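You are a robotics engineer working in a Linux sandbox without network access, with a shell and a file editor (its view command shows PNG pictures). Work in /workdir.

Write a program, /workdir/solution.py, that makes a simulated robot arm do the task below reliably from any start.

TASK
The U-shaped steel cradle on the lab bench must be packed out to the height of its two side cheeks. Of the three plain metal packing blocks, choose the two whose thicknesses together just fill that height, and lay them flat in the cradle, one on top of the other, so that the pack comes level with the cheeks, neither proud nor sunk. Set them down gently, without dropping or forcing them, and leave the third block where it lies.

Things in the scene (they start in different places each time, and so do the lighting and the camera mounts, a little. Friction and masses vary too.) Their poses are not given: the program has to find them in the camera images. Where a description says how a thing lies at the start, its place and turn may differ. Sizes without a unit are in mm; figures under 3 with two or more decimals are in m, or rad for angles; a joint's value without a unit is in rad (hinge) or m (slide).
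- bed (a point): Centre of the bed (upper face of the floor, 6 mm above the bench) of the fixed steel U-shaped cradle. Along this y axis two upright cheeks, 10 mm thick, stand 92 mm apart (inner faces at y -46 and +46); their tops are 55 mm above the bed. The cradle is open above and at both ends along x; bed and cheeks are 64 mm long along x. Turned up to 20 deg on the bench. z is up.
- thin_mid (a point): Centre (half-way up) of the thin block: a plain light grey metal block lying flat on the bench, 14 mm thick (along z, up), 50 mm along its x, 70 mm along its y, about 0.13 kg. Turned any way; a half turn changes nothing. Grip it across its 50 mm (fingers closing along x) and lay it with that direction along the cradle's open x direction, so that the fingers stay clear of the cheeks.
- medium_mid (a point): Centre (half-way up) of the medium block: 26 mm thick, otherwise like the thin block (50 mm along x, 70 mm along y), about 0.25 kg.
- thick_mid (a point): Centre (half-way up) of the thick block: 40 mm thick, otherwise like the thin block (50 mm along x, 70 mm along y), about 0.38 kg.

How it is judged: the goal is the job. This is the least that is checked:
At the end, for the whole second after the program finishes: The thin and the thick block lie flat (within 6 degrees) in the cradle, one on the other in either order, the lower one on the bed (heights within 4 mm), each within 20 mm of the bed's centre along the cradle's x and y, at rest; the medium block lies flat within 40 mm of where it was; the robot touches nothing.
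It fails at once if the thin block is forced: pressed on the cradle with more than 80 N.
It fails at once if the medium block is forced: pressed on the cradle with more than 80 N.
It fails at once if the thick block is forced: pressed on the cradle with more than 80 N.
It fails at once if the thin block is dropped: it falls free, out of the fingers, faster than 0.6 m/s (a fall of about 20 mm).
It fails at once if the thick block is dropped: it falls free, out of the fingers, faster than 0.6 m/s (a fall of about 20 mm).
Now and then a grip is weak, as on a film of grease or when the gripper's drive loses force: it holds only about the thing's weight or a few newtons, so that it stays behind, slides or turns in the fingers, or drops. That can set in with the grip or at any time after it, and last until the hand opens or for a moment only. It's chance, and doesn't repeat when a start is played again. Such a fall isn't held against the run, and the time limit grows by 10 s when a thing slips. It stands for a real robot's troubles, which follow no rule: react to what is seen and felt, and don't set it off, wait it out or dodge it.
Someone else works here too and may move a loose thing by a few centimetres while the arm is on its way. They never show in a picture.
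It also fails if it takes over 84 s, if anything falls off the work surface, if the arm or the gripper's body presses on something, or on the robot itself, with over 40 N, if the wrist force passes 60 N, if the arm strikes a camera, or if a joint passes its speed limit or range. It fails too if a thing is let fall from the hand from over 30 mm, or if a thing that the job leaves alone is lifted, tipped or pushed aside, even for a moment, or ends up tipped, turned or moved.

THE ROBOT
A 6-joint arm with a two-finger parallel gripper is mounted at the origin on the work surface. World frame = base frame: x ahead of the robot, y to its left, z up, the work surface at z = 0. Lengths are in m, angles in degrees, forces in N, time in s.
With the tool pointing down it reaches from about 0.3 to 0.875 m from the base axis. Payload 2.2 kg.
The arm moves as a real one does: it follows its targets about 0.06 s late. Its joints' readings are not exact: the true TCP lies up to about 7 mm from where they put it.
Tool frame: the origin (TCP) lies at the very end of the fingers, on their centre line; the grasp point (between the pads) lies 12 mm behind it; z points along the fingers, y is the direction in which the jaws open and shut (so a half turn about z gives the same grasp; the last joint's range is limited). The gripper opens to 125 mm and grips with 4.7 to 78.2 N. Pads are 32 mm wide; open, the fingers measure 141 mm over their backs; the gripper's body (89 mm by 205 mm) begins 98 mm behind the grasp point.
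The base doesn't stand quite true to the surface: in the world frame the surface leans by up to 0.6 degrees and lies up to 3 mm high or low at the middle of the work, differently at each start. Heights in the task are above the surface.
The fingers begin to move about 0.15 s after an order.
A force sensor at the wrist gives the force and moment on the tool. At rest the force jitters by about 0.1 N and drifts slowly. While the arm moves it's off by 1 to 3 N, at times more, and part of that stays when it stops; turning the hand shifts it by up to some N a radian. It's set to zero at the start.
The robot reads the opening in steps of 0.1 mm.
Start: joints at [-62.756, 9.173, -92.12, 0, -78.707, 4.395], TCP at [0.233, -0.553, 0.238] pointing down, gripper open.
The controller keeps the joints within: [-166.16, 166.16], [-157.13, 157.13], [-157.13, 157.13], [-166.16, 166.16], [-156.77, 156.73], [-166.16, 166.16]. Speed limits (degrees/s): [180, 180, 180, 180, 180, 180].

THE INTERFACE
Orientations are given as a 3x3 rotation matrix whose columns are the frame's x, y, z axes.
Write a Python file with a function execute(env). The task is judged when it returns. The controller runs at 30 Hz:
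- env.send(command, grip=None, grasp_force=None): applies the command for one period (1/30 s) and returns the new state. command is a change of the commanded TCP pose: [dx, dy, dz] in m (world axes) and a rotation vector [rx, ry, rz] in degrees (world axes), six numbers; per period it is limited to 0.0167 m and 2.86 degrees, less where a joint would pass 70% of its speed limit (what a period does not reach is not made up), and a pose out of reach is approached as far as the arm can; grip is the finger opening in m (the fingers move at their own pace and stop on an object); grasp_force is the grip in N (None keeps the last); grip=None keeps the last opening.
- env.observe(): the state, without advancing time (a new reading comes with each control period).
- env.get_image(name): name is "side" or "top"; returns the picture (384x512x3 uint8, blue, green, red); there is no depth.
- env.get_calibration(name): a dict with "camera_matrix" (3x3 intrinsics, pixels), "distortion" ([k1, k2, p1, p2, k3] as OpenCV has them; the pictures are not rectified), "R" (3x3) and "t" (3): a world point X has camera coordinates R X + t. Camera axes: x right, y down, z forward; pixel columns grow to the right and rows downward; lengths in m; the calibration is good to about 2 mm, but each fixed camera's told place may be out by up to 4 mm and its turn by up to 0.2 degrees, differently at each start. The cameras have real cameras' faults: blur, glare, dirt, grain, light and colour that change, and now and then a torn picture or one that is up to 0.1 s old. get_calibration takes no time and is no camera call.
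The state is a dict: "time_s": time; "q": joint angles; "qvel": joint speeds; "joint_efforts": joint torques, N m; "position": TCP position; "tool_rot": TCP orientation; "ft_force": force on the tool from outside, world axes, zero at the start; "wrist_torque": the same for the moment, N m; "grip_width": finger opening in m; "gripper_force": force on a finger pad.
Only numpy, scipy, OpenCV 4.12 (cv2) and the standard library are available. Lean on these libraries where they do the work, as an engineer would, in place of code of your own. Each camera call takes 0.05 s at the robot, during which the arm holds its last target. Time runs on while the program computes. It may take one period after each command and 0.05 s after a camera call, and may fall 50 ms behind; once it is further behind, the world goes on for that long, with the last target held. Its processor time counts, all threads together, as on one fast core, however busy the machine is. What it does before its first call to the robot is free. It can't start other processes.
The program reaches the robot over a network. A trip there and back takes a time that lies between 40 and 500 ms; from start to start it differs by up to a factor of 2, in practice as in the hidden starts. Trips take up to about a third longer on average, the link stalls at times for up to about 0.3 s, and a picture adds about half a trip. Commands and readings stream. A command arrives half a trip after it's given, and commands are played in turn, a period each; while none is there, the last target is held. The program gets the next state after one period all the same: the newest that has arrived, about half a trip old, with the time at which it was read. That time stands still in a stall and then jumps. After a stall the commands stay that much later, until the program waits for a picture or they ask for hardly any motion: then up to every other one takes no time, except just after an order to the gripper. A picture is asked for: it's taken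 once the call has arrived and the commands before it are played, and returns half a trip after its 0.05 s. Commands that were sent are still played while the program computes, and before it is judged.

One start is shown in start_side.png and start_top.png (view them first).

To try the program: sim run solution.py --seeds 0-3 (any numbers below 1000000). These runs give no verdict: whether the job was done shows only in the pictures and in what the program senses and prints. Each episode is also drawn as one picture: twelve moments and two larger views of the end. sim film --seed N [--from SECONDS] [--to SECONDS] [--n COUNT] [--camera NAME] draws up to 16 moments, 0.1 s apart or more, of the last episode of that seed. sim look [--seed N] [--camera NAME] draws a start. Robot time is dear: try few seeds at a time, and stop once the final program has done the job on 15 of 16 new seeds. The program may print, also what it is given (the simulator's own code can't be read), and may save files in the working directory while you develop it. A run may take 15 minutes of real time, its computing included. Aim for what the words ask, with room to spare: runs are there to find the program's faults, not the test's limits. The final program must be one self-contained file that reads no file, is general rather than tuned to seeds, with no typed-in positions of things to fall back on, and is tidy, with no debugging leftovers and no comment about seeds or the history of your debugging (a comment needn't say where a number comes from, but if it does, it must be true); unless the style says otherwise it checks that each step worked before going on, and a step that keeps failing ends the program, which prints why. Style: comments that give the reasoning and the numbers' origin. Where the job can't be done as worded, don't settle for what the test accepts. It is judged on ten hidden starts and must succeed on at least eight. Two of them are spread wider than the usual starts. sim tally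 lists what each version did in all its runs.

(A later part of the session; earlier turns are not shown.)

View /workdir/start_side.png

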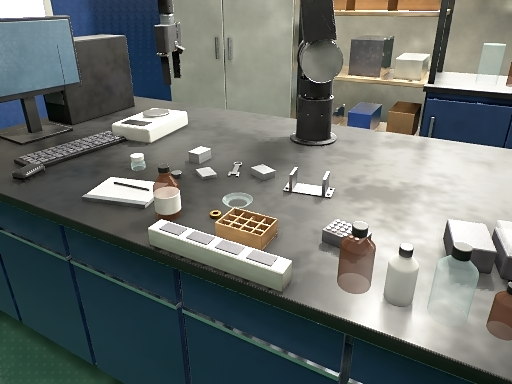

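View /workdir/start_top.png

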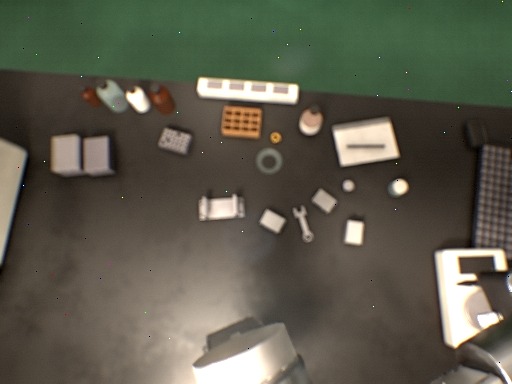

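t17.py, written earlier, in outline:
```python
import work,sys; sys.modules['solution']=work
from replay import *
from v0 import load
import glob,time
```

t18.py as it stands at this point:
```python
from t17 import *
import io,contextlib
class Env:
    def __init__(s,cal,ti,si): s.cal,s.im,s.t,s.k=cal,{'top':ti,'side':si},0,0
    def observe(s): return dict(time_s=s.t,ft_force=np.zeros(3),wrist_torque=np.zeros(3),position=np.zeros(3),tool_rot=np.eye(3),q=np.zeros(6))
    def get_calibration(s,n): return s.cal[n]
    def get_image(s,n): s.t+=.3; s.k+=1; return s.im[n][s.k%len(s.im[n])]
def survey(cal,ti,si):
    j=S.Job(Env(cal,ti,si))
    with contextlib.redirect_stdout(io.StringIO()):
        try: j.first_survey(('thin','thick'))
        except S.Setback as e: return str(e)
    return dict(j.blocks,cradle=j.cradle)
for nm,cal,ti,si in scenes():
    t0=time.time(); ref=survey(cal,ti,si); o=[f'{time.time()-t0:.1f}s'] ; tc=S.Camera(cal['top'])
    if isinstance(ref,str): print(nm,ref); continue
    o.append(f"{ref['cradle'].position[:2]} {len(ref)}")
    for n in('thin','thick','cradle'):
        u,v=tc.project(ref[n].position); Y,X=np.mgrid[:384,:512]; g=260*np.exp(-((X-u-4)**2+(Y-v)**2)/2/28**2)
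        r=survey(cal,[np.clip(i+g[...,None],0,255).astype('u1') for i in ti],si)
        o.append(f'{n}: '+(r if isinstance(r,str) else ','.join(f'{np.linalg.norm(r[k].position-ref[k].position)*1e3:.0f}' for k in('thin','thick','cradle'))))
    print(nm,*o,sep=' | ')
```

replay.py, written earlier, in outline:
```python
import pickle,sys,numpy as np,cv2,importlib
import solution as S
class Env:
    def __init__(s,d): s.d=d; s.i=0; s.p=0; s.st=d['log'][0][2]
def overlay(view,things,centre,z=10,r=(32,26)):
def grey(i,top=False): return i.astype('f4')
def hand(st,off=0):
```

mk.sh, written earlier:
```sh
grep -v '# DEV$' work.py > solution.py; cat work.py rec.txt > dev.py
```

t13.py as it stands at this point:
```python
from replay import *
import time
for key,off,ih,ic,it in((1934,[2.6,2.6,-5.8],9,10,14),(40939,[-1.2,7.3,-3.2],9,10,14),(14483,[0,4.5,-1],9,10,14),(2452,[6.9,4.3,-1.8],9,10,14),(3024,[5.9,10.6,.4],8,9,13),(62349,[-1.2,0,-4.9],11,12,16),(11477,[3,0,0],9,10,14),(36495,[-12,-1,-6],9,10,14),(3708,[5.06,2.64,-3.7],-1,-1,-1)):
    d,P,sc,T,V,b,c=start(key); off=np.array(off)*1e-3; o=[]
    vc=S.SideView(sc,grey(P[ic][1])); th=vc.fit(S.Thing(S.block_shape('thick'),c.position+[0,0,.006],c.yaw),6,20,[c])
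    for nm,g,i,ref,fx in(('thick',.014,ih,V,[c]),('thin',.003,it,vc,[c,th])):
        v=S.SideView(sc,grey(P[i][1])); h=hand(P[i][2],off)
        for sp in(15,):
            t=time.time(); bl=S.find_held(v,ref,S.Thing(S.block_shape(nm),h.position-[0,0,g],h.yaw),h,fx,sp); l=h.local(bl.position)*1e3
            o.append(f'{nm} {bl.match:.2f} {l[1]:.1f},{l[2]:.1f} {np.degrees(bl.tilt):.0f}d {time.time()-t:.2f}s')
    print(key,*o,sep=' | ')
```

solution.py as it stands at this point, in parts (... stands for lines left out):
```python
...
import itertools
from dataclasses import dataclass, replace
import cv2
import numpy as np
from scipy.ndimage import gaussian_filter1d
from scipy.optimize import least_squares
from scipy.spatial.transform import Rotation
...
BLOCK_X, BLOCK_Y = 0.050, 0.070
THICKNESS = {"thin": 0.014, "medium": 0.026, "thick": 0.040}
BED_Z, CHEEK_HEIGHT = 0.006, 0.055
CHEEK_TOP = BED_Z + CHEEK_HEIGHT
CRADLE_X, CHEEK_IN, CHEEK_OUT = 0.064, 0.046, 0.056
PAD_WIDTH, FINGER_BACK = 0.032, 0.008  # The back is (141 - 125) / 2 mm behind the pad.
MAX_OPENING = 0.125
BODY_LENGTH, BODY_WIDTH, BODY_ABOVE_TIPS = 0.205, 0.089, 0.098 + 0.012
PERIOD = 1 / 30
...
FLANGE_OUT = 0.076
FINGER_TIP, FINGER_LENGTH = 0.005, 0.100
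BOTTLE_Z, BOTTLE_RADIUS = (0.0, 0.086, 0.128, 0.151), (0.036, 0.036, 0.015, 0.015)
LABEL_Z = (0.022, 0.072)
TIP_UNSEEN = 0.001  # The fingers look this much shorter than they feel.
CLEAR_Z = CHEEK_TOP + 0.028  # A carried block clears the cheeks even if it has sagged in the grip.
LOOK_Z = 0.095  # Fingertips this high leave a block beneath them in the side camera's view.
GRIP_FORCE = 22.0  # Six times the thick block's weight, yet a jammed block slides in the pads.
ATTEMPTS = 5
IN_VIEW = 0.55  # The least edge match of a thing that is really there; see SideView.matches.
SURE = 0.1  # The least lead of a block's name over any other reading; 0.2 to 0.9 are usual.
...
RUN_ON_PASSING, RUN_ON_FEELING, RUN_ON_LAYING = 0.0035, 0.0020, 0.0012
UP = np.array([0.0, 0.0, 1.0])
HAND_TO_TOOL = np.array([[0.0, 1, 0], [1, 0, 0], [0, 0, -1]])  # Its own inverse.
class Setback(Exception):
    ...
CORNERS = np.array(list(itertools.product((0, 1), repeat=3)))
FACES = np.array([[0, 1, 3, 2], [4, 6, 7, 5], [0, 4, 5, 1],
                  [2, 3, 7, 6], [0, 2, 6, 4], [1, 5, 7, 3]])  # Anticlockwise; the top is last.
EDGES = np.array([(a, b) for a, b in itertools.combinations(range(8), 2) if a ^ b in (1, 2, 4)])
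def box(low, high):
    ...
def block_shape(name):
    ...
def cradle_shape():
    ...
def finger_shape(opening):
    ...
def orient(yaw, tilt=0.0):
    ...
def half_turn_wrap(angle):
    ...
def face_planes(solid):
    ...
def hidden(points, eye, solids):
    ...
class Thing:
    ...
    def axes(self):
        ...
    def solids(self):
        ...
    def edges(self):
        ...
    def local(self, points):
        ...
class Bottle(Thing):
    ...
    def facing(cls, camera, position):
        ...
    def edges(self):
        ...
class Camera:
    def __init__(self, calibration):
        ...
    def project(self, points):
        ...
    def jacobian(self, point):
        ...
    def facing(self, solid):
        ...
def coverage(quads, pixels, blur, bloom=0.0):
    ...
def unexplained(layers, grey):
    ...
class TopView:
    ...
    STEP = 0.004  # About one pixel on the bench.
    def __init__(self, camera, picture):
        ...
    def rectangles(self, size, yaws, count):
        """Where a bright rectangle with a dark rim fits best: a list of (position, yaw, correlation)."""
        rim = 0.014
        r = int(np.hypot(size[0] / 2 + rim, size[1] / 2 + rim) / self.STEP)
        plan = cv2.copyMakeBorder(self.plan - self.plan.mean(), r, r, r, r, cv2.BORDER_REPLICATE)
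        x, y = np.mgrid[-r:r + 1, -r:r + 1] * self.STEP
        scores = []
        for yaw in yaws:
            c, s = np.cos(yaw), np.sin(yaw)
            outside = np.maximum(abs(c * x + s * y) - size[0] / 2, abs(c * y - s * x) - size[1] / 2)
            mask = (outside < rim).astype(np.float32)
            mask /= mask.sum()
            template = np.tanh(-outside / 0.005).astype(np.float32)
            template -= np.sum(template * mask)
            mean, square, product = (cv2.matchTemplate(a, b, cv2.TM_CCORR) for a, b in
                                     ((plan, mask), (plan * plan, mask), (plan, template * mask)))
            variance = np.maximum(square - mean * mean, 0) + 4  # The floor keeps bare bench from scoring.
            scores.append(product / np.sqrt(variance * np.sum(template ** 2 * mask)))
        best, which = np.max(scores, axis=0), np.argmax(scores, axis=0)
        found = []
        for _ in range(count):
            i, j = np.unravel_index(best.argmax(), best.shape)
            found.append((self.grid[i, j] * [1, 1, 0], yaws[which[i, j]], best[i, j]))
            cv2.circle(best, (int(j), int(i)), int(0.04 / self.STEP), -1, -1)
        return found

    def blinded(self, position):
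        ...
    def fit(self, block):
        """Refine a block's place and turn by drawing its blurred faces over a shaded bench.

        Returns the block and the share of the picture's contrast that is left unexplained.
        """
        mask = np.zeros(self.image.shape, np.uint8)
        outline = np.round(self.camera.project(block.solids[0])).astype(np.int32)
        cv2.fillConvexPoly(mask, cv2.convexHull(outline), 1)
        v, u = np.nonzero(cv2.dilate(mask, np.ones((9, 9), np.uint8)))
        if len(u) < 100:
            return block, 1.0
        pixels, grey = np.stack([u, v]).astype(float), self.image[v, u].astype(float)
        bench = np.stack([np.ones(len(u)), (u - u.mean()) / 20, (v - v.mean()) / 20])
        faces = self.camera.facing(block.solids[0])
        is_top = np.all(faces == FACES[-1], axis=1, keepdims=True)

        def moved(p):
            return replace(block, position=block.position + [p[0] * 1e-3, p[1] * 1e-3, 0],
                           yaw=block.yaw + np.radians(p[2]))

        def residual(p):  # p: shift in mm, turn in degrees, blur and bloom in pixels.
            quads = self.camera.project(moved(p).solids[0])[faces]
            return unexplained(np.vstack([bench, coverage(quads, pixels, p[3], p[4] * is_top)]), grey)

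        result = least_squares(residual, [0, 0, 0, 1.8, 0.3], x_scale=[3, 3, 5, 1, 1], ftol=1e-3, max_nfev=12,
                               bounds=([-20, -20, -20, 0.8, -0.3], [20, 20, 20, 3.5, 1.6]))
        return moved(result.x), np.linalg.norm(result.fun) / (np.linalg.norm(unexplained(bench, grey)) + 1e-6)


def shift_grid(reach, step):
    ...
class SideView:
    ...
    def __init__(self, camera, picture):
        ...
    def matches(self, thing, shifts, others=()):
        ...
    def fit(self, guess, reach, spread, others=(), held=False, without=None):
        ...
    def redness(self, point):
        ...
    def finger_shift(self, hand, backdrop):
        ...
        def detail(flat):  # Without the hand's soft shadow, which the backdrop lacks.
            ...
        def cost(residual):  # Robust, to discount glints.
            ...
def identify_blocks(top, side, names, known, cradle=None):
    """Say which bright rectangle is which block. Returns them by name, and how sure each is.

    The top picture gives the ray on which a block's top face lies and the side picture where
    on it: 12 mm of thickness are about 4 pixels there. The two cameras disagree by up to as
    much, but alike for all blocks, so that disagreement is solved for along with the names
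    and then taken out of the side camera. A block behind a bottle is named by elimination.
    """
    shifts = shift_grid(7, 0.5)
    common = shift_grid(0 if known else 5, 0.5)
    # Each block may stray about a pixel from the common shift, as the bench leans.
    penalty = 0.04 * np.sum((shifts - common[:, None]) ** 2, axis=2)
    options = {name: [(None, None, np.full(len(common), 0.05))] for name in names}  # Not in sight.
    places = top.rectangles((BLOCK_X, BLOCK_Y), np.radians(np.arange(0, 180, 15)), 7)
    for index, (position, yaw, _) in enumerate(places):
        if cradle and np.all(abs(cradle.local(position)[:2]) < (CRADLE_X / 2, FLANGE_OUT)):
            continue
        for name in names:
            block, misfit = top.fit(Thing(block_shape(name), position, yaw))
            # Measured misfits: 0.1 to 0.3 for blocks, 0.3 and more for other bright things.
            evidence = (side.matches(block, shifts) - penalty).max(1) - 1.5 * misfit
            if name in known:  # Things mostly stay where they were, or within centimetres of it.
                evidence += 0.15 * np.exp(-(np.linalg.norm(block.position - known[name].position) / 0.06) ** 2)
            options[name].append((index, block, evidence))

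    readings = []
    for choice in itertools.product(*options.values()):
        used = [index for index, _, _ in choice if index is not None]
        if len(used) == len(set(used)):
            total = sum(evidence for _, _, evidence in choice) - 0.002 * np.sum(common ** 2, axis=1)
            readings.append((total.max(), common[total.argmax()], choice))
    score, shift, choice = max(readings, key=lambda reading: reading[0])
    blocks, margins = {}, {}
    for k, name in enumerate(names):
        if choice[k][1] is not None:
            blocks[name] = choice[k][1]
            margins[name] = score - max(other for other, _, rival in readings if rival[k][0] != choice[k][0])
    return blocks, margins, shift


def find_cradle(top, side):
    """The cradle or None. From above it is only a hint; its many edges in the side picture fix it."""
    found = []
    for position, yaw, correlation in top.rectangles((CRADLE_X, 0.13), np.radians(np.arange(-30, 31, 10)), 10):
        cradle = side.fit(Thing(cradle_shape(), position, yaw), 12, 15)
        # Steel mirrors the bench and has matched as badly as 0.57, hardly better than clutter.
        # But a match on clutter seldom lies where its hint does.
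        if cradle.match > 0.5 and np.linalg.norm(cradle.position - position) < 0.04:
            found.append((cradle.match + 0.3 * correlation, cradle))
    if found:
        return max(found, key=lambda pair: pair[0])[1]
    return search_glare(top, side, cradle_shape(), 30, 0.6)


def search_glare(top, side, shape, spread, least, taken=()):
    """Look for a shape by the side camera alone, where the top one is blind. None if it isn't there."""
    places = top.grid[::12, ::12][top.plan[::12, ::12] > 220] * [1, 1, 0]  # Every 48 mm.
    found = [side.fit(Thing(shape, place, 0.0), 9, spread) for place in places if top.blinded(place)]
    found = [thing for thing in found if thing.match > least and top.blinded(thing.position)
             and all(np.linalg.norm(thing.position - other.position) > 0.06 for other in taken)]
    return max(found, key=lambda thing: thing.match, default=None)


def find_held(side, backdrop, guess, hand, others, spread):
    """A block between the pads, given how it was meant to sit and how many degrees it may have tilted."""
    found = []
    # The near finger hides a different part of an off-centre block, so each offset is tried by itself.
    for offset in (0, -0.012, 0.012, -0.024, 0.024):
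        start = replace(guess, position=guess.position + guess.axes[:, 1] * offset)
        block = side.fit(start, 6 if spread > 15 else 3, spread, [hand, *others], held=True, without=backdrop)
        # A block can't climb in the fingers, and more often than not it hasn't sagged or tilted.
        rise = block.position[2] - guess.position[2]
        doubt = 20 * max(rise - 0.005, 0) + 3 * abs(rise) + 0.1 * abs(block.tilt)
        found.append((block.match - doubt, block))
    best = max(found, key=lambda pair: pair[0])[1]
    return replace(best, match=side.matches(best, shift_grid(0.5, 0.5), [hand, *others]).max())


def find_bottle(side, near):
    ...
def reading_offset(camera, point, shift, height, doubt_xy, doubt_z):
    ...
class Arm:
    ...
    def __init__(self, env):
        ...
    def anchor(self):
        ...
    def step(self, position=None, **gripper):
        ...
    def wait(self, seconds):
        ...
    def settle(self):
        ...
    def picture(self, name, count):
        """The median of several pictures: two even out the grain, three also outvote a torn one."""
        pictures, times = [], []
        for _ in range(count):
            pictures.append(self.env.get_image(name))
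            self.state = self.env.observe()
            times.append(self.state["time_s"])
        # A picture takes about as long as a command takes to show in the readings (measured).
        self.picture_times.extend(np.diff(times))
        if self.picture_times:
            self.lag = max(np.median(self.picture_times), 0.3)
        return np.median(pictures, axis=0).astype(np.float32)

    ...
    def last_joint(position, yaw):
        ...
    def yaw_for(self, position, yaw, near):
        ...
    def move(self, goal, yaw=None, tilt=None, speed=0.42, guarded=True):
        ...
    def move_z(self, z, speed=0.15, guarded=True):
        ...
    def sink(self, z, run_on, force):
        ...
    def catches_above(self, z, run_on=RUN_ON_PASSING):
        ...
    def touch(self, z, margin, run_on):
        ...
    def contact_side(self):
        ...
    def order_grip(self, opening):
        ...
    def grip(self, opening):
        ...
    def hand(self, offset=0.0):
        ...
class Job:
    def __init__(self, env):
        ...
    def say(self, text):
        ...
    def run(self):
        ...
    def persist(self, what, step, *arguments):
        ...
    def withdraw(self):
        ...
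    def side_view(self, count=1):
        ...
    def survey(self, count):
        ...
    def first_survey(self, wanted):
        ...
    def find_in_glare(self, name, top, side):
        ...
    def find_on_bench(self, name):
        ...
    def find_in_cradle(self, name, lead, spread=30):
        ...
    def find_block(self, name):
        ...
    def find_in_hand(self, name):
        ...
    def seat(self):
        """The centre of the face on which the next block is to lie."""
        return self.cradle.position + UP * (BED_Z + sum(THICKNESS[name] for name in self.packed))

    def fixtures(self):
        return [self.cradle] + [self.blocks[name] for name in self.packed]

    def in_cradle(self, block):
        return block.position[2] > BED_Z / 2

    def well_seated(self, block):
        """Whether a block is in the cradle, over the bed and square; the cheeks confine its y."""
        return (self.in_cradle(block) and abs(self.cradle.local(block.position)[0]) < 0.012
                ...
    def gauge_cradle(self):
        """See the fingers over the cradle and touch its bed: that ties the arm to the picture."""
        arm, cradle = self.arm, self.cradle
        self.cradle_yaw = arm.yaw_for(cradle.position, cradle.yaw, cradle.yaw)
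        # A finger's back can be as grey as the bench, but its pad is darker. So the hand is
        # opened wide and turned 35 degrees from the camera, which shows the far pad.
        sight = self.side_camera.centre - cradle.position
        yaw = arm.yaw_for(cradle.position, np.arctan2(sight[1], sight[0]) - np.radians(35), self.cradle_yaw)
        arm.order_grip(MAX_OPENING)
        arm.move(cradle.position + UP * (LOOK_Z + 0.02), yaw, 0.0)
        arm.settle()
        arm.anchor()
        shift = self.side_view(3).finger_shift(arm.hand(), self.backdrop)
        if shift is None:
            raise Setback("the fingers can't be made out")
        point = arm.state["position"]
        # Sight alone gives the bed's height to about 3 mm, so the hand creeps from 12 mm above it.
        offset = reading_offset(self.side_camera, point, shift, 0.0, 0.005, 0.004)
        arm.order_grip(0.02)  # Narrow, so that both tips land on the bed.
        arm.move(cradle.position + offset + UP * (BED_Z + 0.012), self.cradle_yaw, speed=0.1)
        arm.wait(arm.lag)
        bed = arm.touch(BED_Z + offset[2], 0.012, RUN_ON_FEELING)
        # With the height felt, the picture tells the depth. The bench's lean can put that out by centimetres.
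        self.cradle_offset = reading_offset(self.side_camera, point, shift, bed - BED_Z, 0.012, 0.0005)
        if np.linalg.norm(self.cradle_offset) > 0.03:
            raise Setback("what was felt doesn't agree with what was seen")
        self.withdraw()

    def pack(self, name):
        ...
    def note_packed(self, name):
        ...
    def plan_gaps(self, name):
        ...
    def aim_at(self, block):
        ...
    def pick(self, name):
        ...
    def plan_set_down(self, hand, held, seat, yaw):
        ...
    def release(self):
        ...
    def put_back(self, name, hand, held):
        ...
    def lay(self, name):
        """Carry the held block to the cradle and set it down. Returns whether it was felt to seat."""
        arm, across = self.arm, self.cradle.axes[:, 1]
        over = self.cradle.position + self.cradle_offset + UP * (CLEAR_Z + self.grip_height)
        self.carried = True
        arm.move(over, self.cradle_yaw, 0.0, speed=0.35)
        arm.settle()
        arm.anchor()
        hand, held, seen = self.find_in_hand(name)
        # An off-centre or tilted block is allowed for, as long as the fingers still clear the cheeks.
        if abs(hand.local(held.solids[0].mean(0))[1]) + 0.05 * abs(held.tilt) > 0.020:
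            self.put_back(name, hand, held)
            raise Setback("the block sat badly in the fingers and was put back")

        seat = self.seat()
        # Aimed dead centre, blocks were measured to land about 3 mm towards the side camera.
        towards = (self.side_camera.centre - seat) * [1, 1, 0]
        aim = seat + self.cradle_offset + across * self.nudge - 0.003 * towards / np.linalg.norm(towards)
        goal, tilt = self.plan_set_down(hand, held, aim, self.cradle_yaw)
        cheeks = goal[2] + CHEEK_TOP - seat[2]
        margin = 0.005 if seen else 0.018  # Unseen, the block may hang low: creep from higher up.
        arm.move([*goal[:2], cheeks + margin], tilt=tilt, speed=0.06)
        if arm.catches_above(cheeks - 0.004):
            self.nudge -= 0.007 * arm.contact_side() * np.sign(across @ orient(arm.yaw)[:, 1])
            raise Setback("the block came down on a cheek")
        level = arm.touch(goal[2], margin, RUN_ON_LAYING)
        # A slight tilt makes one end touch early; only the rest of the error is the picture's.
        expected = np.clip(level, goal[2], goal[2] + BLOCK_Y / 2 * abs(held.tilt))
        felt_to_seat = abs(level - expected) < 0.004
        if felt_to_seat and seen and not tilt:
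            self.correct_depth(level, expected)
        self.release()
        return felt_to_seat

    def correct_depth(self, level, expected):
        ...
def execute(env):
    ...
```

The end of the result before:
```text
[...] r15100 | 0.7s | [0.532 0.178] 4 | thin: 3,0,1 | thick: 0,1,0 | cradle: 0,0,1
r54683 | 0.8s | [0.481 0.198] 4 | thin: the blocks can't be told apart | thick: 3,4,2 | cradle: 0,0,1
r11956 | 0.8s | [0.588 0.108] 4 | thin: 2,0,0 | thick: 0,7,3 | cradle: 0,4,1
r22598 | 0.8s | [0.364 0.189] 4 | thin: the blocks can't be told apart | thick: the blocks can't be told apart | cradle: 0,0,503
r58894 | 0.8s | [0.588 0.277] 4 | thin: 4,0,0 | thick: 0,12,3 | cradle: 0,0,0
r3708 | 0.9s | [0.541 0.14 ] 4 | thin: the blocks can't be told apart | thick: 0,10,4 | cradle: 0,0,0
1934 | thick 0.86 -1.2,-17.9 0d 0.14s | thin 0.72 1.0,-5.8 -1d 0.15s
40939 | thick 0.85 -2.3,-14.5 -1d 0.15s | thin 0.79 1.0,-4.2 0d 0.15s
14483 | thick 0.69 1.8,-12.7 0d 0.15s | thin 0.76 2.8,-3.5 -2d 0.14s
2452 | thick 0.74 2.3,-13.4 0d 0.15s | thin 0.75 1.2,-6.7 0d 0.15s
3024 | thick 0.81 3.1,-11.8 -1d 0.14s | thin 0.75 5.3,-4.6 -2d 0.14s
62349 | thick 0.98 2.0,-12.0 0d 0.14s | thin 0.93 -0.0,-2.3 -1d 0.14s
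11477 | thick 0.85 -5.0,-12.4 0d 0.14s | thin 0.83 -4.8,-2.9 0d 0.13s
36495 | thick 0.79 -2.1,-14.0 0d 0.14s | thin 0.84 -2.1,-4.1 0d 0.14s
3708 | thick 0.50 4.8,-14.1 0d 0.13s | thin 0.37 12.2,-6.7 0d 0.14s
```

```bash
cd /workdir; cat > p15.py <<'E'
exec(open('p14.py').read())
rep('''        bench = np.stack([np.ones(len(u)), (u - u.mean()) / 20, (v - v.mean()) / 20])
''','''        x, y = (u - u.mean()) / 10, (v - v.mean()) / 10
        bench = np.stack([np.ones(len(u)), x, y, x * x, x * y, y * y])  # Curved, as near a glare.
''')
rep('''            return unexplained(np.vstack([bench, coverage(quads, pixels, p[3], p[4] * is_top)]), grey)
''','''            cover = coverage(quads, pixels, p[3], p[4] * is_top)
            return unexplained(np.vstack([bench * (1 - cover.sum(0)), cover]), grey)
''')
rep("unexplained(bench, grey)","unexplained(bench[:3], grey)")
rep('''    if found:
        return max(found, key=lambda pair: pair[0])[1]
    return search_glare(top, side, cradle_shape(), 30, 0.6)
''','''    cradle = max(found, key=lambda pair: pair[0])[1] if found else None
    if cradle and cradle.match > 0.62:
        return cradle
    return search_glare(top, side, cradle_shape(), 30, cradle.match + 0.02 if cradle else 0.57) or cradle
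''')
open('work.py','w').write(s)
E
python3 p15.py; cat > t19.py <<'E'
from t17 import *
for nm,cal,ti,si in scenes():
    tc,sc=S.Camera(cal['top']),S.Camera(cal['side'])
    T=S.TopView(tc,np.median(ti,0).astype('f4')); V=S.SideView(sc,np.median(si,0).astype('f4'))
    b,m,sh=S.identify_blocks(T,V,list(S.THICKNESS),{}); tr=[];fa=[]
    for p,y,_ in T.rectangles((.05,.07),np.radians(np.arange(0,180,15)),7):
        r=min(T.fit(S.Thing(S.block_shape(n),p,y))[1] for n in S.THICKNESS)
        (tr if any(np.linalg.norm(p-x.position)<.03 for x in b.values()) else fa).append(round(float(r),2))
    print(nm,[round(float(x),2) for x in m.values()],sh,tr,sorted(fa))
E
python3 t19.py; python3 t18.py
```

```text
d0 [0.64, 0.63, 0.51] [ 0.  -0.5] [0.07, 0.13, 0.08] [0.23, 0.33, 0.4, 0.42]
d1 [0.36, 0.36, 0.56] [-2.5  0.5] [0.09, 0.11, 0.13] [0.28, 0.32, 0.34, 0.37]
d2 [0.53, 0.53, 0.53] [0.5 1.5] [0.09, 0.09, 0.08] [0.3, 0.3, 0.45, 0.54]
d3 [0.34, 0.48, 0.46] [1.  0.5] [0.09, 0.08, 0.09] [0.32, 0.32, 0.35, 0.38]
d4 [0.42, 0.42, 0.57] [-1.  0.] [0.1, 0.13, 0.07] [0.28, 0.34, 0.4, 0.42]
d5 [0.62, 0.55, 0.61] [-1.5  1. ] [0.08, 0.08, 0.11] [0.32, 0.39, 0.39, 0.4]
d6 [0.33, 0.33, 0.47] [1. 0.] [0.11, 0.12, 0.14] [0.32, 0.34, 0.35, 0.43]
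d7 [0.79, 0.66, 0.82] [-0.5  0. ] [0.07, 0.07, 0.09] [0.29, 0.35, 0.36, 0.36]
d8 [0.59, 0.47, 0.47] [ 0.  -0.5] [0.08, 0.1, 0.09] [0.32, 0.32, 0.39, 0.39]
d9 [0.55, 0.52, 0.55] [-0.5  0.5] [0.15, 0.18, 0.2] [0.35, 0.38, 0.39, 0.4]
d10 [0.48, 0.48, 0.64] [-1.5  0.5] [0.07, 0.08, 0.11] [0.3, 0.3, 0.38, 0.42]
d11 [0.27, 0.27, 0.29] [-2.5  2. ] [0.15, 0.2, 0.2] [0.32, 0.36, 0.39, 0.42]
d12 [0.44, 0.44, 0.36] [-2. -1.] [0.07, 0.08, 0.13] [0.34, 0.35, 0.37, 0.45]
d13 [0.52, 0.41, 0.41] [-0.5 -1.5] [0.09, 0.09, 0.08] [0.33, 0.34, 0.34, 0.44]
d14 [0.57, 0.4, 0.4] [-0.5 -2. ] [0.09, 0.12, 0.11] [0.28, 0.34, 0.65, 0.71]
r32907 [0.54, 0.5, 0.5] [0. 1.] [0.09, 0.08, 0.09] [0.29, 0.32, 0.34, 0.37]
r15100 [0.73, 0.73, 0.8] [-0.5  0. ] [0.08, 0.11, 0.09] [0.22, 0.25, 0.32, 0.33]
r54683 [0.48, 0.56, 0.61] [-0.5 -1. ] [0.07, 0.1, 0.11] [0.22, 0.26, 0.33, 0.38]
r11956 [0.66, 0.56, 0.56] [ 0.5 -1.5] [0.09, 0.12, 0.12] [0.29, 0.34, 0.34, 0.42]
r22598 [0.13, 0.13, 0.13] [0.5 0. ] [0.1, 0.09, 0.09] [0.28, 0.29, 0.3, 0.37]
r58894 [0.75, 0.76, 0.78] [-3.   0.5] [0.07, 0.07, 0.09] [0.31, 0.31, 0.34, 0.44]
r3708 [0.43, 0.43, 0.43] [ 0.5 -1. ] [0.07, 0.07, 0.08] [0.24, 0.33, 0.36, 0.38]
d0 | 0.8s | [0.505 0.279] 4 | thin: 1,0,0 | thick: 0,661,0 | cradle: 0,0,0
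d1 | 0.8s | [0.597 0.263] 4 | thin: 2,1,0 | thick: 1,4,3 | cradle: 0,0,0
d2 | 0.7s | [0.571 0.163] 4 | thin: the blocks can't be told apart | thick: 1,1,0 | cradle: 0,1,1
d3 | 0.7s | [0.453 0.18 ] 4 | thin: the thin block can't be seen | thick: 0,6,2 | cradle: 0,0,1
d4 | 0.7s | [0.532 0.175] 4 | thin: 3,1,2 | thick: the blocks can't be told apart | cradle: 0,0,1
d5 | 0.7s | [0.443 0.323] 4 | thin: 1,0,0 | thick: 0,6,0 | cradle: 0,0,0
d6 | 0.9s | [0.457 0.276] 4 | thin: the blocks can't be told apart | thick: the blocks can't be told apart | cradle: 0,0,0
d7 | 0.8s | [0.534 0.248] 4 | thin: 3,2,1 | thick: 1,1,0 | cradle: 0,0,1
d8 | 0.7s | [0.469 0.257] 4 | thin: 2,0,0 | thick: 0,2,0 | cradle: 0,0,0
d9 | 0.8s | [0.628 0.152] 4 | thin: the blocks can't be told apart | thick: the blocks can't be told apart | cradle: 0,0,1
d10 | 0.7s | [0.579 0.155] 4 | thin: the blocks can't be told apart | thick: the blocks can't be told apart | cradle: 0,2,0
d11 the blocks can't be told apart
d12 | 0.8s | [0.509 0.355] 4 | thin: the blocks can't be told apart | thick: the thick block can't be seen | cradle: 0,0,1
d13 | 0.8s | [0.502 0.255] 4 | thin: the blocks can't be told apart | thick: 1,3,1 | cradle: 0,0,0
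d14 | 0.8s | [0.582 0.277] 4 | thin: the blocks can't be told apart | thick: 5,2,1 | cradle: 0,0,1
r32907 | 0.9s | [0.405 0.321] 4 | thin: the blocks can't be told apart | thick: the blocks can't be told apart | cradle: 0,0,0
r15100 | 0.8s | [0.532 0.178] 4 | thin: 3,1,1 | thick: 0,1,0 | cradle: 0,0,1
r54683 | 2.0s | [0.481 0.198] 4 | thin: 93,2,2 | thick: 2,2,2 | cradle: 0,0,1
r11956 | 0.8s | [0.588 0.108] 4 | thin: 2,0,0 | thick: 0,5,1 | cradle: 0,1,0
r22598 | 2.3s | [0.365 0.188] 4 | thin: the blocks can't be told apart | thick: the blocks can't be told apart | cradle: 0,0,0
r58894 | 0.9s | [0.588 0.278] 4 | thin: 4,0,0 | thick: 0,12,3 | cradle: 0,0,0
r3708 | 0.8s | [0.541 0.14 ] 4 | thin: the blocks can't be told apart | thick: 1,10,4 | cradle: 1,0,2
```

```bash
cd /workdir; cat > p16.py <<'E'
exec(open('p15.py').read())
rep("np.full(len(common), 0.05)","np.full(len(common), 0.15)")
rep("total = sum(evidence for _, _, evidence in choice) - 0.002 * np.sum(common ** 2, axis=1)","total = sum(evidence for _, _, evidence in choice) - common_penalty")
rep('''    options = {name:''','''    # The calibration's stated errors make a common shift of a whole step in thickness unlikely.
    common_penalty = common ** 2 @ [0.003, 0.01]
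    options = {name:''')
rep("# Measured misfits: 0.1 to 0.3 for blocks, 0.3 and more for other bright things.","# Measured misfits: 0.07 to 0.2 for blocks, 0.22 and more for other bright things.")
rep("side.fit(Thing(shape, place, 0.0), 9, spread)","side.fit(Thing(shape, place, 0.0), 9, spread, taken)")
open('work.py','w').write(s)
E
python3 p16.py; python3 t19.py | cut -d']' -f1-2; python3 t18.py; python3 - <<'E'
import pickle,cv2,numpy as np
d=pickle.load(open('data/d11_29802.pkl','rb'))
cv2.imwrite('v.png',np.vstack([np.hstack([cv2.resize(i[80:280,110:420],None,fx=2.5,fy=2.5) for i in d['img'][n]]) for n in('top','side')]))
E
```

View /workdir/v.png

```text
d0 [0.67, 0.56, 0.51] [ 0.  -0.5
d1 [0.39, 0.39, 0.52] [-2.5  0.5
d2 [0.47, 0.52, 0.53] [0.5 1.5
d3 [0.24, 0.52, 0.47] [0.5 0.5
d4 [0.44, 0.44, 0.47] [-1.  0.
d5 [0.56, 0.45, 0.52] [-1.5  1. 
d6 [0.35, 0.35, 0.51] [1. 0.
d7 [0.69, 0.56, 0.72] [-0.5  0. 
d8 [0.54, 0.48, 0.48] [ 0.  -0.5
d9 [0.45, 0.42, 0.45] [-0.5  0.5
d10 [0.49, 0.49, 0.57] [-1.5  0.5
d11 [0.35, 0.21, 0.18] [-2.5  1.5
d12 [0.42, 0.38, 0.25] [-2.  -0.5
d13 [0.65, 0.47, 0.48] [-0.5 -1.5
d14 [0.55, 0.45, 0.37] [-0.5 -2. 
r32907 [0.61, 0.55, 0.53] [0.  0.5
r15100 [0.75, 0.71, 0.7] [-0.5  0. 
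r54683 [0.45, 0.55, 0.62] [-0.5 -1. 
r11956 [0.56, 0.54, 0.49] [ 0.5 -1.5
r22598 [0.23, 0.23, 0.23] [0.5 0. 
r58894 [0.67, 0.71, 0.68] [-3.   0.5
r3708 [0.5, 0.49, 0.47] [ 0.5 -1. 
d0 | 0.8s | [0.505 0.279] 4 | thin: 3,0,3 | thick: 0,13,0 | cradle: 0,0,0
d1 | 0.8s | [0.597 0.263] 4 | thin: 2,1,0 | thick: 1,1,0 | cradle: 0,0,0
d2 | 0.8s | [0.571 0.163] 4 | thin: the blocks can't be told apart | thick: 1,1,0 | cradle: 0,1,1
d3 | 0.8s | [0.453 0.18 ] 4 | thin: the thin block can't be seen | thick: 0,6,2 | cradle: 0,0,1
d4 | 0.8s | [0.532 0.175] 4 | thin: 2,1,0 | thick: the blocks can't be told apart | cradle: 0,0,1
d5 | 0.8s | [0.443 0.323] 4 | thin: 1,0,0 | thick: 0,6,2 | cradle: 0,0,0
d6 | 0.9s | [0.457 0.276] 4 | thin: the blocks can't be told apart | thick: 0,1,0 | cradle: 0,0,0
d7 | 0.9s | [0.534 0.248] 4 | thin: 3,2,1 | thick: 1,1,0 | cradle: 0,0,1
d8 | 0.8s | [0.469 0.257] 4 | thin: 2,0,0 | thick: 0,2,0 | cradle: 0,0,0
d9 | 0.8s | [0.628 0.152] 4 | thin: the blocks can't be told apart | thick: the blocks can't be told apart | cradle: 0,0,1
d10 | 0.8s | [0.579 0.155] 4 | thin: the blocks can't be told apart | thick: the blocks can't be told apart | cradle: 0,2,0
d11 the blocks can't be told apart
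d12 | 0.8s | [0.506 0.354] 4 | thin: the blocks can't be told apart | thick: the thick block can't be seen | cradle: 0,0,1
d13 | 0.8s | [0.502 0.255] 4 | thin: 8,1,5 | thick: 1,2,1 | cradle: 0,0,0
d14 | 0.8s | [0.582 0.277] 4 | thin: the blocks can't be told apart | thick: 5,2,1 | cradle: 0,0,1
r32907 | 0.8s | [0.409 0.322] 4 | thin: the blocks can't be told apart | thick: the blocks can't be told apart | cradle: 0,0,0
r15100 | 0.8s | [0.532 0.178] 4 | thin: 3,1,1 | thick: 0,1,1 | cradle: 0,0,1
r54683 | 1.9s | [0.481 0.198] 4 | thin: 2,2,2 | thick: 2,2,2 | cradle: 0,0,1
r11956 | 0.8s | [0.588 0.108] 4 | thin: 2,0,0 | thick: 0,5,1 | cradle: 0,1,0
r22598 | 2.2s | [0.365 0.188] 4 | thin: the blocks can't be told apart | thick: the blocks can't be told apart | cradle: 0,0,0
r58894 | 0.8s | [0.588 0.278] 4 | thin: 4,0,0 | thick: 0,12,3 | cradle: 0,0,0
r3708 | 0.8s | [0.541 0.14 ] 4 | thin: the blocks can't be told apart | thick: 1,10,4 | cradle: 1,0,2
```

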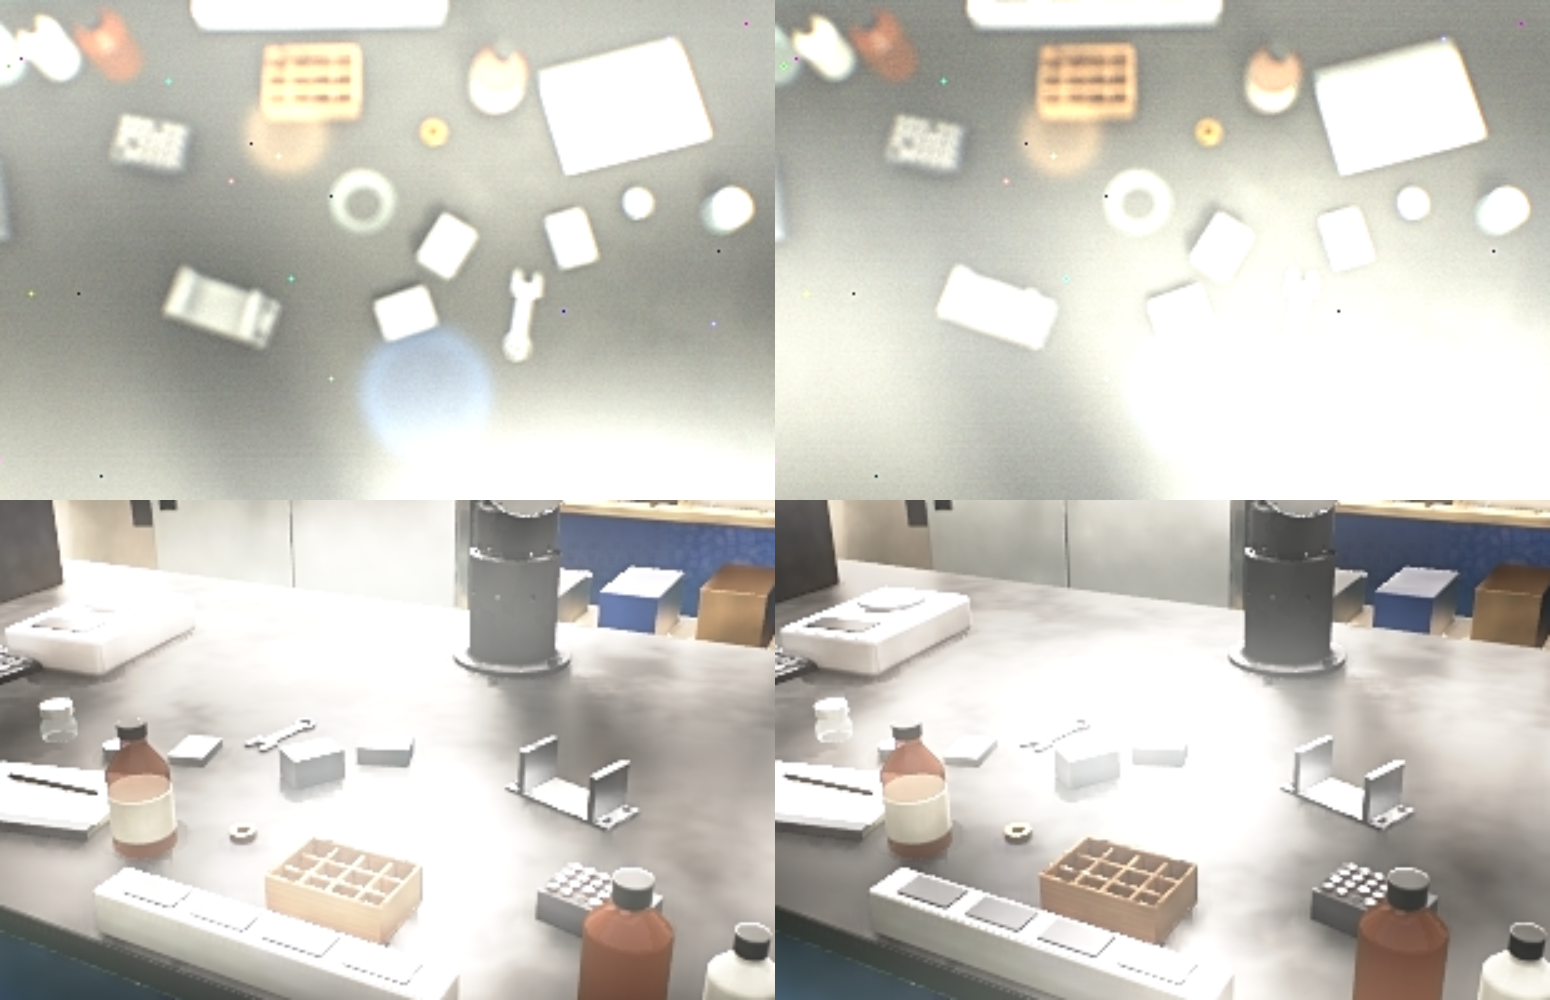

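```bash
cd /workdir; cat > p17.py <<'E'
exec(open('p16.py').read())
rep('"""The median of several pictures: two even out the grain, three also outvote a torn one."""','"""The mean of several pictures, which evens out grain, shifting glare and a torn one."""')
rep("np.median(pictures, axis=0).astype(np.float32)","np.mean(pictures, axis=0, dtype=np.float32)")
open('work.py','w').write(s)
E
python3 p17.py; sh mk.sh; python3 t18.py | cut -c1-40 | grep -v ' 4 |'; sim run dev.py --seeds 104-105 | grep -v drawn; sim run dev.py --seeds 11
```

```text
seed 104: ran (56.65 s, 2.75 s of it while the program computed)
  peaks (forces smoothed over 0.04 s; joint_speed as a share of its limit): {'wrist_N': 12.29, 'joint_speed': 0.58}
  printed:
    key 3708
      2.0 s  {'thin': (array([ 0.588, -0.033,  0.   ]), 166, 0.49), 'medium': (array([ 0.446, -0.255,  0.   ]), -6, 0.49), 'thick': (array([ 0.412, -0.062,  0.   ]), 34, 0.48)} [ 0.5 -1. ] lag 0.34
      2.0 s  cradle [0.541 0.14  0.   ] -14.0 0.71
       fingers [ 0. -2.] 774 27.3
     11.5 s    offset [ 2.585  1.447 -4.557] -> [ 5.055  2.64  -3.712]
     12.2 s    gaps [14. 14.] True
       fingers [ 0.25 -1.5 ] 435 30.1
     14.7 s    hover 0.77 0.71 [-5.531 -3.353  0.   ] -3.0
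     21.5 s    held [  0.     10.938 -11.85 ] tilt 0.0 match 0.53
     22.0 s    held [  0.     10.934 -11.858] tilt 0.0 match 0.50
     22.5 s    held [ -0.      4.663 -13.878] tilt -1.0 match 0.49
     23.3 s    held [  0.      4.761 -14.097] tilt 0.0 match 0.50
     28.9 s    level 1.1
     30.9 s    in cradle thick [-2.944 -1.528  6.   ] 3.0 0.70 was 0.50
     30.9 s  the thick block is in the cradle
     33.4 s  {'thin': (array([ 0.588, -0.034,  0.   ]), 166, 0.67), 'medium': (array([ 0.446, -0.256,  0.   ]), -6, 0.51)}
       bottle [ 0.806 -0.026  0.   ] 0.71
     33.4 s    gaps [14. 14.] True
       fingers [-0.25 -2.  ] 757 24.8
     36.2 s    hover 0.80 0.80 [2.443 2.588 0.   ] -3.0
     40.9 s    bench 1.8
     45.0 s    held [-0.     0.613 -4.668] tilt 0.0 match 0.70
     45.5 s    held [ 0.     1.585 -5.156] tilt 2.0 match 0.70
     50.8 s    level -2.5
     55.2 s    in cradle thin [-5.382 -1.697 46.   ] -2.0 0.86 was 0.33
     55.2 s  the thin block is in the cradle
     55.2 s  done: both blocks lie in the cradle
seed 105: ran (55.18 s, 1.97 s of it while the program computed)
  peaks (forces smoothed over 0.04 s; joint_speed as a share of its limit): {'wrist_N': 13.23, 'joint_speed': 0.31}; upsets: ['thin was moved 29 mm at 4.2 s']
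  printed:
    key 32748
      2.0 s  {'thin': (array([ 0.467, -0.192,  0.   ]), 140, 0.57), 'medium': (array([ 0.458, -0.068,  0.   ]), 23, 0.45), 'thick': (array([ 0.601, -0.24 ,  0.   ]), 90, 0.38)} [-0.5 -2. ] lag 0.34
      2.0 s  cradle [0.582 0.277 0.   ] 2.0 0.71
       fingers [0.25 1.  ] 242 5.7
     13.0 s    offset [-1.125 -1.157  2.082] -> [-9.25  -3.639 -1.644]
       bottle [ 0.778 -0.028  0.   ] 0.82
     13.8 s    gaps [14. 14.] True
       fingers [-0.5  0.5] 374 10.3
     16.7 s    hover 0.87 0.83 [0. 0. 0.] 4.0
     24.4 s    held [  0.     -5.511 -15.053] tilt -1.0 match 0.95
     24.8 s    held [ -0.     -5.512 -15.05 ] tilt 0.0 match 0.93
     30.3 s    level 1.1
     32.4 s    in cradle thick [-3.044 -0.179  6.   ] 1.0 0.86 was 0.35
     32.4 s  the thick block is in the cradle
     33.8 s  {'thin': (array([ 0.49 , -0.173,  0.   ]), 140, 0.81), 'medium': (array([ 0.459, -0.068,  0.   ]), 23, 0.81)}
     33.8 s    gaps [14. 14.] True
       fingers [-1.25 -0.25] 269 8.1
     36.8 s    hover 0.97 0.96 [-0.382  0.79   0.   ] -1.0
     41.6 s    bench 1.3
     46.4 s    held [-0.    -7.639 -2.973] tilt -2.0 match 0.88
     46.9 s    held [-0.    -7.634 -2.968] tilt -1.0 match 0.88
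     51.9 s    level -0.7
     53.7 s    in cradle thin [-2.899 -0.847 46.   ] 0.0 0.66 was 0.37
     53.7 s  the thin block is in the cradle
     53.7 s  done: both blocks lie in the cradle
2 run
seed 11: ran (66.06 s, 2.75 s of it while the program computed)
  peaks (forces smoothed over 0.04 s; joint_speed as a share of its limit): {'wrist_N': 15.16, 'joint_speed': 0.35}
  printed:
    key 29802
      2.3 s  {'thin': (array([ 0.554, -0.234,  0.   ]), 105, 0.33), 'medium': (array([ 0.448, -0.001,  0.   ]), 19, 0.21), 'thick': (array([ 0.538, -0.058,  0.   ]), 58, 0.23)} [-2.5  1.5] lag 0.40
      2.3 s  cradle [0.463 0.259 0.   ] -19.0 0.77
       fingers [ 1. -2.] 717 12.2
     13.5 s    offset [ 3.471 -1.392 -4.78 ] -> [-1.182 -2.879 -7.21 ]
     14.2 s    gaps [14. 14.] True
       fingers [-0.25 -2.25] 763 15.1
     17.2 s    hover 0.67 0.68 [5.558 1.503 0.   ] 0.0
     25.1 s    held [ -0.      9.152 -11.723] tilt 2.0 match 0.51
     25.6 s    held [  0.      8.741 -12.161] tilt 0.0 match 0.52
     26.1 s    held [ -0.     11.786 -11.712] tilt 1.0 match 0.51
     26.9 s    held [ -0.     11.848 -12.481] tilt 0.0 match 0.54
     39.3 s    level -1.8
     41.4 s    in cradle thick [-2.962 -4.067  6.   ] 0.0 0.84 was 0.40
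     41.4 s  the thick block is in the cradle
     43.0 s  {'thin': (array([ 0.554, -0.235,  0.   ]), 105, 0.41), 'medium': (array([ 0.448, -0.001,  0.   ]), 19, 0.38)}
       bottle [ 0.781 -0.133  0.   ] 0.72
     43.0 s    gaps [14. 14.] True
       fingers [-0.25 -2.5 ] 746 15.4
     46.1 s    hover 0.79 0.88 [ 0.382 -0.773  0.   ] 3.0
     51.3 s    bench 2.6
     56.6 s    held [ 0.    -0.344 -3.604] tilt 0.0 match 0.81
     57.2 s    held [-0.    -0.344 -3.604] tilt 0.0 match 0.79
     62.6 s    level -0.9
     64.6 s    in cradle thin [-3.508  1.    46.   ] -1.0 0.77 was 0.49
     64.6 s  the thin block is in the cradle
     64.6 s  done: both blocks lie in the cradle
seed 11 drawn, picture: /workdir/pics/film_51_11.png
1 run
```

```bash
cd /workdir; cat > p18.py <<'E'
exec(open('p17.py').read())
rep('''    found = []
    # The near finger hides''','''    # The fingers are widened by 4 mm a side, so that their own edges don't pass for the block's.
    others = [replace(hand, shape=hand.shape * [1, 1.25, 1]), *others]
    found = []
    # The near finger hides''')
rep("spread, [hand, *others], held=True","spread, others, held=True")
rep("shift_grid(0.5, 0.5), [hand, *others]).max())","shift_grid(0.5, 0.5), others).max())")
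rep('''        # A block can't climb in the fingers, and more often than not it hasn't sagged or tilted.
        rise = block.position[2] - guess.position[2]
        doubt = 20 * max(rise - 0.005, 0) + 3 * abs(rise) + 0.1 * abs(block.tilt)
''','''        # A block can't climb in the fingers, and more often than not it hasn't shifted or tilted.
        shift = block.position - guess.position
        doubt = 20 * max(shift[2] - 0.005, 0) + 4 * np.linalg.norm(shift) + 0.1 * abs(block.tilt)
''')
rep("land about 3 mm towards","land 1 to 3 mm towards"); rep("- 0.003 * towards","- 0.0015 * towards")
open('work.py','w').write(s)
E
python3 p18.py; sh mk.sh; cat > t20.py <<'E'
from replay import *
for key,off in((3708,[5.05,2.64,-3.7]),(29802,[-1.2,-2.9,-7.2]),(30763,[-.9,3.6,-2.7]),(11956,[-13.2,.3,-3]),(32748,[-9.25,-3.6,-1.6]),(16406,[-7.3,-1.7,-4.2]),(14483,[0,4.5,-1])):
    d,P,sc,T,V,b,c=start(key); off=np.array(off)*1e-3; o=[]; nm,g,ref,fx='thick',.014,V,[c]; was=False
    for n,im,st in P:
        if abs(st['grip_width']-.05)<.003:
            v=S.SideView(sc,grey(im)); h=hand(st,off); was=True
            bl=S.find_held(v,ref,S.Thing(S.block_shape(nm),h.position-[0,0,g],h.yaw),h,fx,15); l=h.local(bl.position)*1e3
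            o.append(f'{nm} {bl.match:.2f} {l[1]:.1f},{l[2]:.1f} {np.degrees(bl.tilt):.0f}d')
        elif was and nm=='thick':
            nm,g,ref='thin',.003,S.SideView(sc,grey(im)); fx=[c,S.Thing(S.block_shape('thick'),c.position+[0,0,.006],c.yaw)]
    print(key,*o,sep=' | ')
E
python3 t20.py
```

```text
3708 | thick 0.53 5.7,-13.0 -2d | thick 0.51 3.7,-11.2 -5d | thick 0.51 4.5,-14.0 -1d | thick 0.53 4.5,-14.0 -1d | thin 0.73 -0.2,-4.5 0d | thin 0.73 -0.2,-4.5 0d
29802 | thick 0.53 -4.7,-11.4 -1d | thick 0.52 10.4,-10.1 0d | thick 0.50 -4.1,-11.6 0d | thick 0.50 11.3,-10.6 0d | thin 0.82 -0.5,-2.1 0d | thin 0.80 -0.5,-2.1 0d
30763 | thick 0.73 -16.3,-15.9 0d | thick 0.73 -16.3,-15.9 0d | thin 0.75 -17.7,-8.5 7d | thin 0.75 -18.2,-8.7 7d | thin 0.71 -18.8,-4.8 -2d | thin 0.71 -18.8,-4.8 -2d
11956 | thick 0.72 -7.3,-15.7 -1d | thick 0.70 -7.3,-15.7 -1d | thin 0.61 -2.1,-2.2 0d | thin 0.64 -2.1,-2.2 0d
32748 | thick 0.96 -5.0,-14.9 0d | thick 0.96 -5.0,-14.9 0d | thin 0.90 -7.8,-3.0 -1d | thin 0.90 -7.1,-2.1 0d
16406 | thick 0.62 1.7,-14.8 0d | thick 0.61 1.7,-14.8 0d | thin 0.67 -2.9,-2.7 0d | thin 0.67 -2.3,-2.9 1d
14483 | thick 0.70 1.8,-11.0 -1d | thin 0.74 7.6,-1.9 0d
```

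```bash
cd /workdir; cat > p19.py <<'E'
exec(open('p18.py').read())
rep('''        sight = self.side_camera.centre - cradle.position
        yaw = arm.yaw_for(cradle.position, np.arctan2(sight[1], sight[0]) - np.radians(35), self.cradle_yaw)
        arm.order_grip(MAX_OPENING)
        arm.move(cradle.position + UP * (LOOK_Z + 0.02), yaw, 0.0)
''','''        arm.order_grip(MAX_OPENING)
        arm.move(cradle.position + UP * (LOOK_Z + 0.02), self.yaw_to_camera() - np.radians(35), 0.0)
''')
rep('''    def in_cradle(self''','''    def yaw_to_camera(self):
        """Over the cradle: the hand's yaw at which the jaws point at the side camera."""
        sight = self.side_camera.centre - self.cradle.position
        return self.cradle_yaw + half_turn_wrap(np.arctan2(sight[1], sight[0]) - self.cradle_yaw)

    def in_cradle(self''')
rep('''        arm.move(over, self.cradle_yaw, 0.0, speed=0.35)
''','''        arm.move(over, self.yaw_to_camera(), 0.0, speed=0.35)  # Both of the block's ends then show.
''')
rep("arm.move([*goal[:2], cheeks + margin], tilt=tilt, speed=0.06)","arm.move([*goal[:2], cheeks + margin], self.cradle_yaw, tilt, speed=0.06)")
open('work.py','w').write(s)
E
python3 p19.py; sh mk.sh; sim run dev.py --seeds 11 | grep -e held -e level -e cradle -e seed; sim run dev.py --seeds 104 | grep -e held -e level -e cradle -e seed
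```

```text
seed 11: ran (58.87 s, 2.02 s of it while the program computed)
      2.3 s  cradle [0.463 0.259 0.   ] -19.0 0.77
     25.7 s    held [  0.     -2.386 -10.197] tilt 0.0 match 0.78
     26.3 s    held [  0.     -2.178 -10.099] tilt 0.0 match 0.79
     32.3 s    level 1.0
     34.4 s    in cradle thick [-4.007  1.591  6.   ] 4.0 0.93 was 0.38
     34.4 s  the thick block is in the cradle
     49.3 s    held [-0.     4.097 -1.986] tilt 0.0 match 0.87
     49.9 s    held [ 0.     4.098 -1.986] tilt 0.0 match 0.86
     55.3 s    level -0.1
     57.4 s    in cradle thin [ 1.938  0.549 46.   ] -1.0 0.69 was 0.44
     57.4 s  the thin block is in the cradle
     57.4 s  done: both blocks lie in the cradle
seed 11 drawn, picture: /workdir/pics/film_52_11.png
seed 104: ran (52.52 s, 2.0 s of it while the program computed)
      2.0 s  cradle [0.541 0.14  0.   ] -14.0 0.71
     21.5 s    held [ -0.      1.929 -15.193] tilt 0.0 match 0.71
     22.0 s    held [  0.      1.899 -14.401] tilt 0.0 match 0.73
     27.5 s    level 0.1
     29.6 s    in cradle thick [-3.491 -1.019  6.   ] -4.0 0.67 was 0.41
     29.6 s  the thick block is in the cradle
     43.9 s    held [-0.     2.579 -2.591] tilt -1.0 match 0.69
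     44.3 s    held [ 0.     2.579 -2.591] tilt -1.0 match 0.71
     49.1 s    level -0.1
     51.0 s    in cradle thin [ 0.  0. 46.] -3.0 0.77 was 0.37
     51.0 s  the thin block is in the cradle
     51.0 s  done: both blocks lie in the cradle
seed 104 drawn, picture: /workdir/pics/film_53_104.png
```

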